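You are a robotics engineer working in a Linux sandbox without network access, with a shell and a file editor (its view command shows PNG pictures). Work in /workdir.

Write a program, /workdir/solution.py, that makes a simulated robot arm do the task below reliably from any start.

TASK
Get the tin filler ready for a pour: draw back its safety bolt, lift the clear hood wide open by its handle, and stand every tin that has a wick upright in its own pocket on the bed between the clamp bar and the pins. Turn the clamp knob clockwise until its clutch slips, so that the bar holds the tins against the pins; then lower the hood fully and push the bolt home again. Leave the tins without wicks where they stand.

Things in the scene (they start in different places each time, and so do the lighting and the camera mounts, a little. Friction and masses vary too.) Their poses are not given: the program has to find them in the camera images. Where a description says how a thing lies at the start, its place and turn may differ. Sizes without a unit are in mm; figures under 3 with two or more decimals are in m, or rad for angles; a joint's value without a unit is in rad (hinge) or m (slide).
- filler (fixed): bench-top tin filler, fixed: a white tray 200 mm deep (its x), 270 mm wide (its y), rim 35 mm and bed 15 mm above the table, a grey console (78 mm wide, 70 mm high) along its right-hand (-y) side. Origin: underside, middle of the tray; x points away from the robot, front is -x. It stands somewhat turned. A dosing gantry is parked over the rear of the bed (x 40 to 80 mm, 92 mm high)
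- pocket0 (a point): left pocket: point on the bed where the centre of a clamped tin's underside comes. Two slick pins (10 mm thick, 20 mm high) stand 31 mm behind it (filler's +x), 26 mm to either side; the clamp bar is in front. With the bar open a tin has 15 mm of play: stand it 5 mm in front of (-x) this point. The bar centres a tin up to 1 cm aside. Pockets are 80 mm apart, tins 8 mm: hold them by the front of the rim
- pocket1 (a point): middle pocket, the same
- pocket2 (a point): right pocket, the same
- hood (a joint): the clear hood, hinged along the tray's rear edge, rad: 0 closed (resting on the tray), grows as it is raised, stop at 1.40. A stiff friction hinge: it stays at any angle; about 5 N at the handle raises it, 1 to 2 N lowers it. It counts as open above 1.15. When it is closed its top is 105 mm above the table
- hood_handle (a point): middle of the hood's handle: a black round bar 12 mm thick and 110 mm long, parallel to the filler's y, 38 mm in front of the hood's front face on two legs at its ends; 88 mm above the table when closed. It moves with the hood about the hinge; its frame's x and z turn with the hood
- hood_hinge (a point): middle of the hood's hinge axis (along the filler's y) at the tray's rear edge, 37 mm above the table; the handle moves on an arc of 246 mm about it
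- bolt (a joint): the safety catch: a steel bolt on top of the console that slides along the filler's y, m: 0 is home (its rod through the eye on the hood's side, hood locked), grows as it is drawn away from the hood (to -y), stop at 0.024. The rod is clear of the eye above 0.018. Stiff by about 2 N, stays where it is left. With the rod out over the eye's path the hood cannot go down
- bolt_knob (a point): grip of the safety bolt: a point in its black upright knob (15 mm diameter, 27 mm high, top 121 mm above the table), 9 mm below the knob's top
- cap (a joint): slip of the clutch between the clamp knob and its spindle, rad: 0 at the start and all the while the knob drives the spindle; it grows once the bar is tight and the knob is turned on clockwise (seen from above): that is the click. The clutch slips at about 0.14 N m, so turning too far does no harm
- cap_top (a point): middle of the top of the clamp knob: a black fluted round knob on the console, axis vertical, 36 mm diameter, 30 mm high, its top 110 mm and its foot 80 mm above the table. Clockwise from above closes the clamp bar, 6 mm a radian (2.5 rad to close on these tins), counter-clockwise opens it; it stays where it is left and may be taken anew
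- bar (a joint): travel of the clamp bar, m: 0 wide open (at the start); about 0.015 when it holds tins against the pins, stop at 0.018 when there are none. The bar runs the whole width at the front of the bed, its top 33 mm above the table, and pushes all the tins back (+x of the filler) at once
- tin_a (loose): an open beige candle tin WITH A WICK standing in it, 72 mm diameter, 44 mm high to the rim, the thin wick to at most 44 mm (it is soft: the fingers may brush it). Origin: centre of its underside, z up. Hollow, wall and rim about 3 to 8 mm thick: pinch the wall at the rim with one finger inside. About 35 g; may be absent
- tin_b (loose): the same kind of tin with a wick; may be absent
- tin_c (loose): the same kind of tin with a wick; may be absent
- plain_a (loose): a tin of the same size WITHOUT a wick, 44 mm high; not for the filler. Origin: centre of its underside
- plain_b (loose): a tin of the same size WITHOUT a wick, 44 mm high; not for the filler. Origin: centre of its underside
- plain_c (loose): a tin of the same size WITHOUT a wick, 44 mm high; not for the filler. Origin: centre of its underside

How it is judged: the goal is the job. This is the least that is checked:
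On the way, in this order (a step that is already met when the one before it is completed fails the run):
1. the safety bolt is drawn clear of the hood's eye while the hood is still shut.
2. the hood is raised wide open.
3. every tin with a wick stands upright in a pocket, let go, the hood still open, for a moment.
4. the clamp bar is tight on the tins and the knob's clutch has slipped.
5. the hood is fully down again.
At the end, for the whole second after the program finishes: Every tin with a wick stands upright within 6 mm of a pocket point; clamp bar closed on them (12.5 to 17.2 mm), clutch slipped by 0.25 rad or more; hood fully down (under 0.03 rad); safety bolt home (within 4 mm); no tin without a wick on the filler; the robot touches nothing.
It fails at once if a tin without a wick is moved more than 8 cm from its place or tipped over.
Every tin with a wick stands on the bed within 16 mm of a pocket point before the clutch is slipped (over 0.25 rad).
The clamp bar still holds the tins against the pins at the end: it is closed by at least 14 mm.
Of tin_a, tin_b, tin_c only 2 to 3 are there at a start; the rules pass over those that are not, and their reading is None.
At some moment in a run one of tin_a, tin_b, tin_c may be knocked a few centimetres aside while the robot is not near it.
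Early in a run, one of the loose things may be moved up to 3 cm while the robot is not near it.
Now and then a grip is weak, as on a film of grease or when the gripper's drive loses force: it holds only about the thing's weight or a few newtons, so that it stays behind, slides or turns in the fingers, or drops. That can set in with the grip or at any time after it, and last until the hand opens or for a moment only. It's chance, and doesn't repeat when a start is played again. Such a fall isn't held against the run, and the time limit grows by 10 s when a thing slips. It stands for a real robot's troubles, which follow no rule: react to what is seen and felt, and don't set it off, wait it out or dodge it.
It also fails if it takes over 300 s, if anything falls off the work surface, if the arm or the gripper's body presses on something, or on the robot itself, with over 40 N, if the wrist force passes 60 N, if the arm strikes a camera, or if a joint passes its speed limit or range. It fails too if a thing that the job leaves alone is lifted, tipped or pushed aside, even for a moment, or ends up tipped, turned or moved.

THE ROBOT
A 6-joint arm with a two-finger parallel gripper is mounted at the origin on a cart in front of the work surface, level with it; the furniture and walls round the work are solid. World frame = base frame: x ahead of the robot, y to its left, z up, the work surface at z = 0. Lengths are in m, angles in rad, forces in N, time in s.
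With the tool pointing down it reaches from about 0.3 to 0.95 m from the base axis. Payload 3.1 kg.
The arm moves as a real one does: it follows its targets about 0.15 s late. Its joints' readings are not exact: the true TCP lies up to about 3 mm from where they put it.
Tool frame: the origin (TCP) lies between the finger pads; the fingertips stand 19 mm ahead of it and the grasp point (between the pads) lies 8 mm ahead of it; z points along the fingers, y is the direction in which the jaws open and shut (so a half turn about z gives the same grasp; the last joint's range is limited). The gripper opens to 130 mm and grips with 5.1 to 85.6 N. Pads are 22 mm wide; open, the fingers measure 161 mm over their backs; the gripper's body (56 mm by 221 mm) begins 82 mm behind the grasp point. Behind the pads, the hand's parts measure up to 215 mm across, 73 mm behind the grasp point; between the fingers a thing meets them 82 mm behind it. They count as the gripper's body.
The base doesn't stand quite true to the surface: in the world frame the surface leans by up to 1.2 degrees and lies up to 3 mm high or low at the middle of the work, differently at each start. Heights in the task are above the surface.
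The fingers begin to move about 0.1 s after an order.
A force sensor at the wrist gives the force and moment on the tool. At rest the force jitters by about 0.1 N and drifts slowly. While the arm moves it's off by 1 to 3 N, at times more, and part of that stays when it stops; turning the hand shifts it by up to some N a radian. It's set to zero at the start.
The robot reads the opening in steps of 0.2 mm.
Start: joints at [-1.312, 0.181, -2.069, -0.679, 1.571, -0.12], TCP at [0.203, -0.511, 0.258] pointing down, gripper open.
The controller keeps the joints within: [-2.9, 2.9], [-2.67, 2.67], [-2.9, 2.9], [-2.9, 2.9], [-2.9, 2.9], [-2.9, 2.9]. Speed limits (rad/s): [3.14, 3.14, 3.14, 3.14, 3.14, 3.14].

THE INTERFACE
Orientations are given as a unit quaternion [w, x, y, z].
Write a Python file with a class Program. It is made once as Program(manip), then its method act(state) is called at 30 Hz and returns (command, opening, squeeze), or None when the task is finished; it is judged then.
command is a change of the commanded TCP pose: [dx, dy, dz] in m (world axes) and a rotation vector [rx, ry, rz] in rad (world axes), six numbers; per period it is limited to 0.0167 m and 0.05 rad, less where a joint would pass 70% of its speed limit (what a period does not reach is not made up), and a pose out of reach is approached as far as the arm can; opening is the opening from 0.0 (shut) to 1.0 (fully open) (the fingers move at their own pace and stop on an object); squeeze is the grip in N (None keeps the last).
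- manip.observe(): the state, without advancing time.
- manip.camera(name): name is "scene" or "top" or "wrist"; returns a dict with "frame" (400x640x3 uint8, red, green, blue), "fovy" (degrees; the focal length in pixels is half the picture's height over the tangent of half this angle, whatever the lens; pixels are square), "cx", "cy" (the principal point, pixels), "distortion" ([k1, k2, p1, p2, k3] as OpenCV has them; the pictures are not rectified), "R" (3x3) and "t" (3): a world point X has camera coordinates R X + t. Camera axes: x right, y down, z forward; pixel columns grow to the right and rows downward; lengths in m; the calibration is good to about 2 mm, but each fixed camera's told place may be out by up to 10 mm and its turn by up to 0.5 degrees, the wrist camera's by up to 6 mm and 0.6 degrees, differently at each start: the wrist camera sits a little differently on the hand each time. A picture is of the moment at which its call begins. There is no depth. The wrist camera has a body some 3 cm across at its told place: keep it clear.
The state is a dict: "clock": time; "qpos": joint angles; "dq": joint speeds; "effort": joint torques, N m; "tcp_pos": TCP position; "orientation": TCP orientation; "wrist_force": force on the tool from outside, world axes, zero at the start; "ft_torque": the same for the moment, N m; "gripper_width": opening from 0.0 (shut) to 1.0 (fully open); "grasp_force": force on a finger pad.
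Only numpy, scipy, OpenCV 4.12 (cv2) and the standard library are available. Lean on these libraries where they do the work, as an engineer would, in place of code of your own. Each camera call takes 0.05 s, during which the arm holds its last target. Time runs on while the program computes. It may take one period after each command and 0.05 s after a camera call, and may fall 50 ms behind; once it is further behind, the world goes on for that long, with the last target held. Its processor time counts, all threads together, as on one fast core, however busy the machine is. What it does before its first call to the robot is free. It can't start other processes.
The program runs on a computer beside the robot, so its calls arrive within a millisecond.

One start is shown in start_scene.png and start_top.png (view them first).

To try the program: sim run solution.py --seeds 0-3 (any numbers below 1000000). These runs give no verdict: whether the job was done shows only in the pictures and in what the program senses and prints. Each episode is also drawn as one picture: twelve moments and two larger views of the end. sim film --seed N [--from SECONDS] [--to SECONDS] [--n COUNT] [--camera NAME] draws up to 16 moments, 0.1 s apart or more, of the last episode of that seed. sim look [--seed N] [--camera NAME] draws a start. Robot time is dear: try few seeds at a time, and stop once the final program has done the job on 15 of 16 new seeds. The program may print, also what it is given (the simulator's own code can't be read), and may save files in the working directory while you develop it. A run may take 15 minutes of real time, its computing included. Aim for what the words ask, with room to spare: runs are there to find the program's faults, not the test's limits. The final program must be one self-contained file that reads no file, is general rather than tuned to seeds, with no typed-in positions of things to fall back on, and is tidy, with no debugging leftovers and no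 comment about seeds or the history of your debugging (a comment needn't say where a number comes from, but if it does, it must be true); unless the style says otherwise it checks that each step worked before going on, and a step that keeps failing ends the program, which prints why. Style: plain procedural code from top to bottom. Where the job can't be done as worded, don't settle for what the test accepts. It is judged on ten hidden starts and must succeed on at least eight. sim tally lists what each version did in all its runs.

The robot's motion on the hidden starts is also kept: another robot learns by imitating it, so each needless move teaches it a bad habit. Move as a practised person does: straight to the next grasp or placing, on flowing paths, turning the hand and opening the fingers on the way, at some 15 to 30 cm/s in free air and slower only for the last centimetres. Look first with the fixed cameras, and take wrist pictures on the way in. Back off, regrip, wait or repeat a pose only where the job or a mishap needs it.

View /workdir/start_scene.png

View /workdir/start_top.png

```bash
cd /workdir; ls -la; sim --help; sim run --help; sim look --help; sim film --help; nproc; python3 -c "import cv2,scipy,numpy;print(cv2.__version__,scipy.__version__,numpy.__version__)"; python3 -c "import matplotlib"
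```

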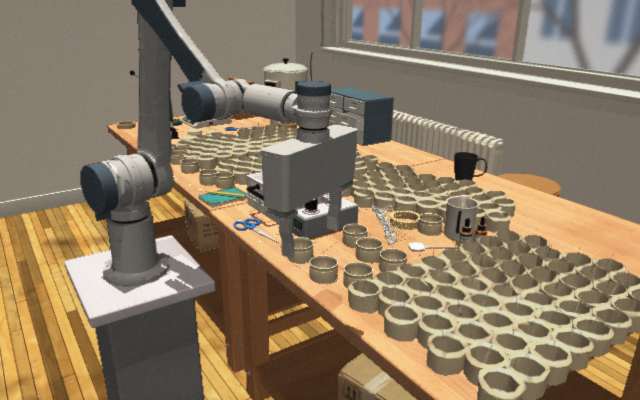

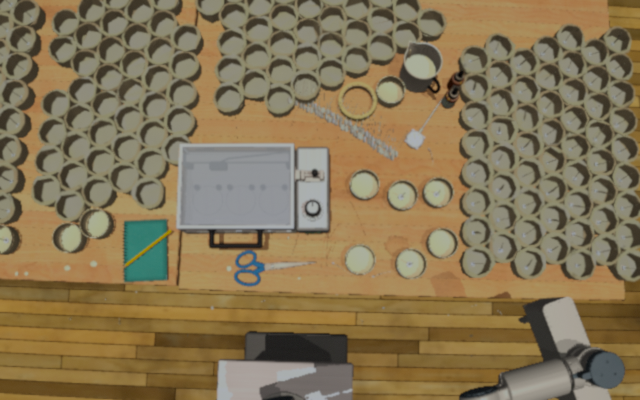

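```text
total 792
drwxr-xr-x  3 agent agent   4096 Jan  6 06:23 .
drwxr-xr-x 23 root  root    4096 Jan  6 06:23 ..
drwxr-xr-x  2 agent agent   4096 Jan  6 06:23 pics
-rw-r--r--  1 agent agent 442195 Jan  1  1970 start_scene.png
-rw-r--r--  1 agent agent 352548 Jan  1  1970 start_top.png
usage: sim [-h] {run,look,film,tally} ...

positional arguments:
  {run,look,film,tally}

options:
  -h, --help            show this help message and exit
usage: sim run [-h] [--seeds SEEDS] [--film] program

positional arguments:
  program

options:
  -h, --help     show this help message and exit
  --seeds SEEDS
  --film
usage: sim look [-h] [--seed SEED] [--camera CAMERA]

options:
  -h, --help       show this help message and exit
  --seed SEED
  --camera CAMERA
usage: sim film [-h] [--seed SEED] [--from START] [--to STOP] [--n N]
                [--camera CAMERA]

options:
  -h, --help       show this help message and exit
  --seed SEED
  --from START
  --to STOP
  --n N
  --camera CAMERA
4
4.12.0 1.16.1 2.3.5
Traceback (most recent call last):
  File "<string>", line 1, in <module>
    import matplotlib
ModuleNotFoundError: No module named 'matplotlib'
```

```bash
cd /workdir; mkdir -p d; cat > grab.py <<'E'
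import numpy as np, cv2, pickle, time, os
class Program:
    def __init__(s,m): s.m=m
    def act(s,st):
        d={n:s.m.camera(n) for n in ("scene","top","wrist")}
        d['st']=st
        k=len([f for f in os.listdir('/workdir/d') if f.startswith('start')])
        pickle.dump(d,open(f'/workdir/d/start_{time.time():.3f}.pkl','wb'))
        np.set_printoptions(precision=4,suppress=True)
        print(st)
        for n in ("scene","top","wrist"): print(n,{k:v for k,v in d[n].items() if k!='frame'}, -np.array(d[n]['R']).T@d[n]['t'])
        return None
E
time sim run grab.py --seeds 0-1; ls d pics; sim look --seed 2 --camera top; sim tally
```

```text
seed 0: ran (1.45 s)
  peaks (forces smoothed over 0.04 s; joint_speed as a share of its limit): {'wrist_N': 0.31, 'joint_speed': 0.0}
  printed:
    {'clock': 0.0, 'qpos': array([-1.3106,  0.1848, -2.0734, -0.6768,  1.5723, -0.1201]), 'dq': array([ 0.0003,  0.002 , -0.0044,  0.0011, -0.0011, -0.0002]), 'effort': array([ -0.0488, -21.4515,  14.7588,  -4.4443,   0.1501,   0.027 ]), 'tcp_pos': array([ 0.2039, -0.5084,  0.2529]), 'orientation': array([-0.0041,  0.828 , -0.5607, -0.0035]), 'wrist_force': array([0., 0., 0.]), 'ft_torque': array([-0.0001, -0.0013,  0.0008]), 'grasp_force': 0.0, 'gripper_width': 1.0006135910415708}
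    scene {'fovy': 41.828234389095506, 'cx': 315.5668811532924, 'cy': 202.4001139826717, 'distortion': array([-0.0256,  0.    ,  0.    ,  0.    ,  0.    ]), 'R': array([[ 0.8263, -0.5618, -0.0397],
           [-0.238 , -0.2844, -0.9287],
           [ 0.5105,  0.7768, -0.3687]]), 't': array([-0.4657,  0.1862,  1.3556])} [-0.2629 -1.2618  0.6543]
    top {'fovy': 38.16856937047846, 'cx': 329.20722982532226, 'cy': 199.99181013628507, 'distortion': array([-0.0787,  0.    ,  0.    ,  0.    ,  0.    ]), 'R': array([[-0.0002, -1.    , -0.0092],
           [-0.9869,  0.0017, -0.1613],
           [ 0.1614,  0.009 , -0.9869]]), 't': array([-0.0612,  0.5387,  1.325 ])} [ 0.3178 -0.0741  1.3939]
    wrist {'fovy': 51.491843288018195, 'cx': 320.97300677057956, 'cy': 199.36041076128615, 'distortion': array([-0.0471,  0.    ,  0.    ,  0.    ,  0.    ]), 'R': array([[-0.9285, -0.3713, -0.0012],
           [-0.3562,  0.8899,  0.2851],
           [-0.1048,  0.2651, -0.9585]]), 't': array([0.0233, 0.4881, 0.5734])} [ 0.2555 -0.5777  0.4105]
seed 1: ran (1.45 s)
  peaks (forces smoothed over 0.04 s; joint_speed as a share of its limit): {'wrist_N': 0.02, 'joint_speed': 0.0}
  printed:
    {'clock': 0.0, 'qpos': array([-1.3136,  0.1808, -2.0694, -0.6768,  1.568 , -0.1201]), 'dq': array([ 0.    ,  0.0001, -0.001 , -0.0001,  0.0011,  0.0008]), 'effort': array([  0.4064, -26.1997,  18.6373,  -4.5286,   0.1765,   0.0628]), 'tcp_pos': array([ 0.2019, -0.5109,  0.257 ]), 'orientation': array([ 0.0002,  0.8272, -0.5619, -0.0019]), 'wrist_force': array([0., 0., 0.]), 'ft_torque': array([0.0146, 0.0097, 0.0055]), 'grasp_force': 0.0, 'gripper_width': 1.0006135910415708}
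    scene {'fovy': 41.828234389095506, 'cx': 315.5668811532924, 'cy': 202.4001139826717, 'distortion': array([-0.0256,  0.    ,  0.    ,  0.    ,  0.    ]), 'R': array([[ 0.8296, -0.5581, -0.0166],
           [-0.2287, -0.3125, -0.922 ],
           [ 0.5094,  0.7687, -0.3869]]), 't': array([-0.4833,  0.185 ,  1.3298])} [-0.2341 -1.2341  0.677 ]
    top {'fovy': 38.16856937047846, 'cx': 329.20722982532226, 'cy': 199.99181013628507, 'distortion': array([-0.0787,  0.    ,  0.    ,  0.    ,  0.    ]), 'R': array([[-0.019 , -0.9998,  0.0029],
           [-0.9924,  0.0185, -0.1214],
           [ 0.1213, -0.0051, -0.9926]]), 't': array([-0.0639,  0.5021,  1.3352])} [ 0.3351 -0.0663  1.3865]
    wrist {'fovy': 51.491843288018195, 'cx': 320.97300677057956, 'cy': 199.36041076128615, 'distortion': array([-0.0471,  0.    ,  0.    ,  0.    ,  0.    ]), 'R': array([[-0.9296, -0.3686,  0.004 ],
           [-0.353 ,  0.8934,  0.2778],
           [-0.106 ,  0.2568, -0.9606]]), 't': array([0.0207, 0.4915, 0.5743])} [ 0.2536 -0.579   0.4151]
2 run
d:
start_1799216659.479.pkl
start_1799216659.523.pkl

pics:
picture: /workdir/pics/look_1.png
version 1, grab.py: 2 runs, on seeds 0-1; peak wrist force 0 N, highest fall 0 mm
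The program as it stands hasn't run.

real	0m8.736s
user	0m0.036s
sys	0m0.005s
```

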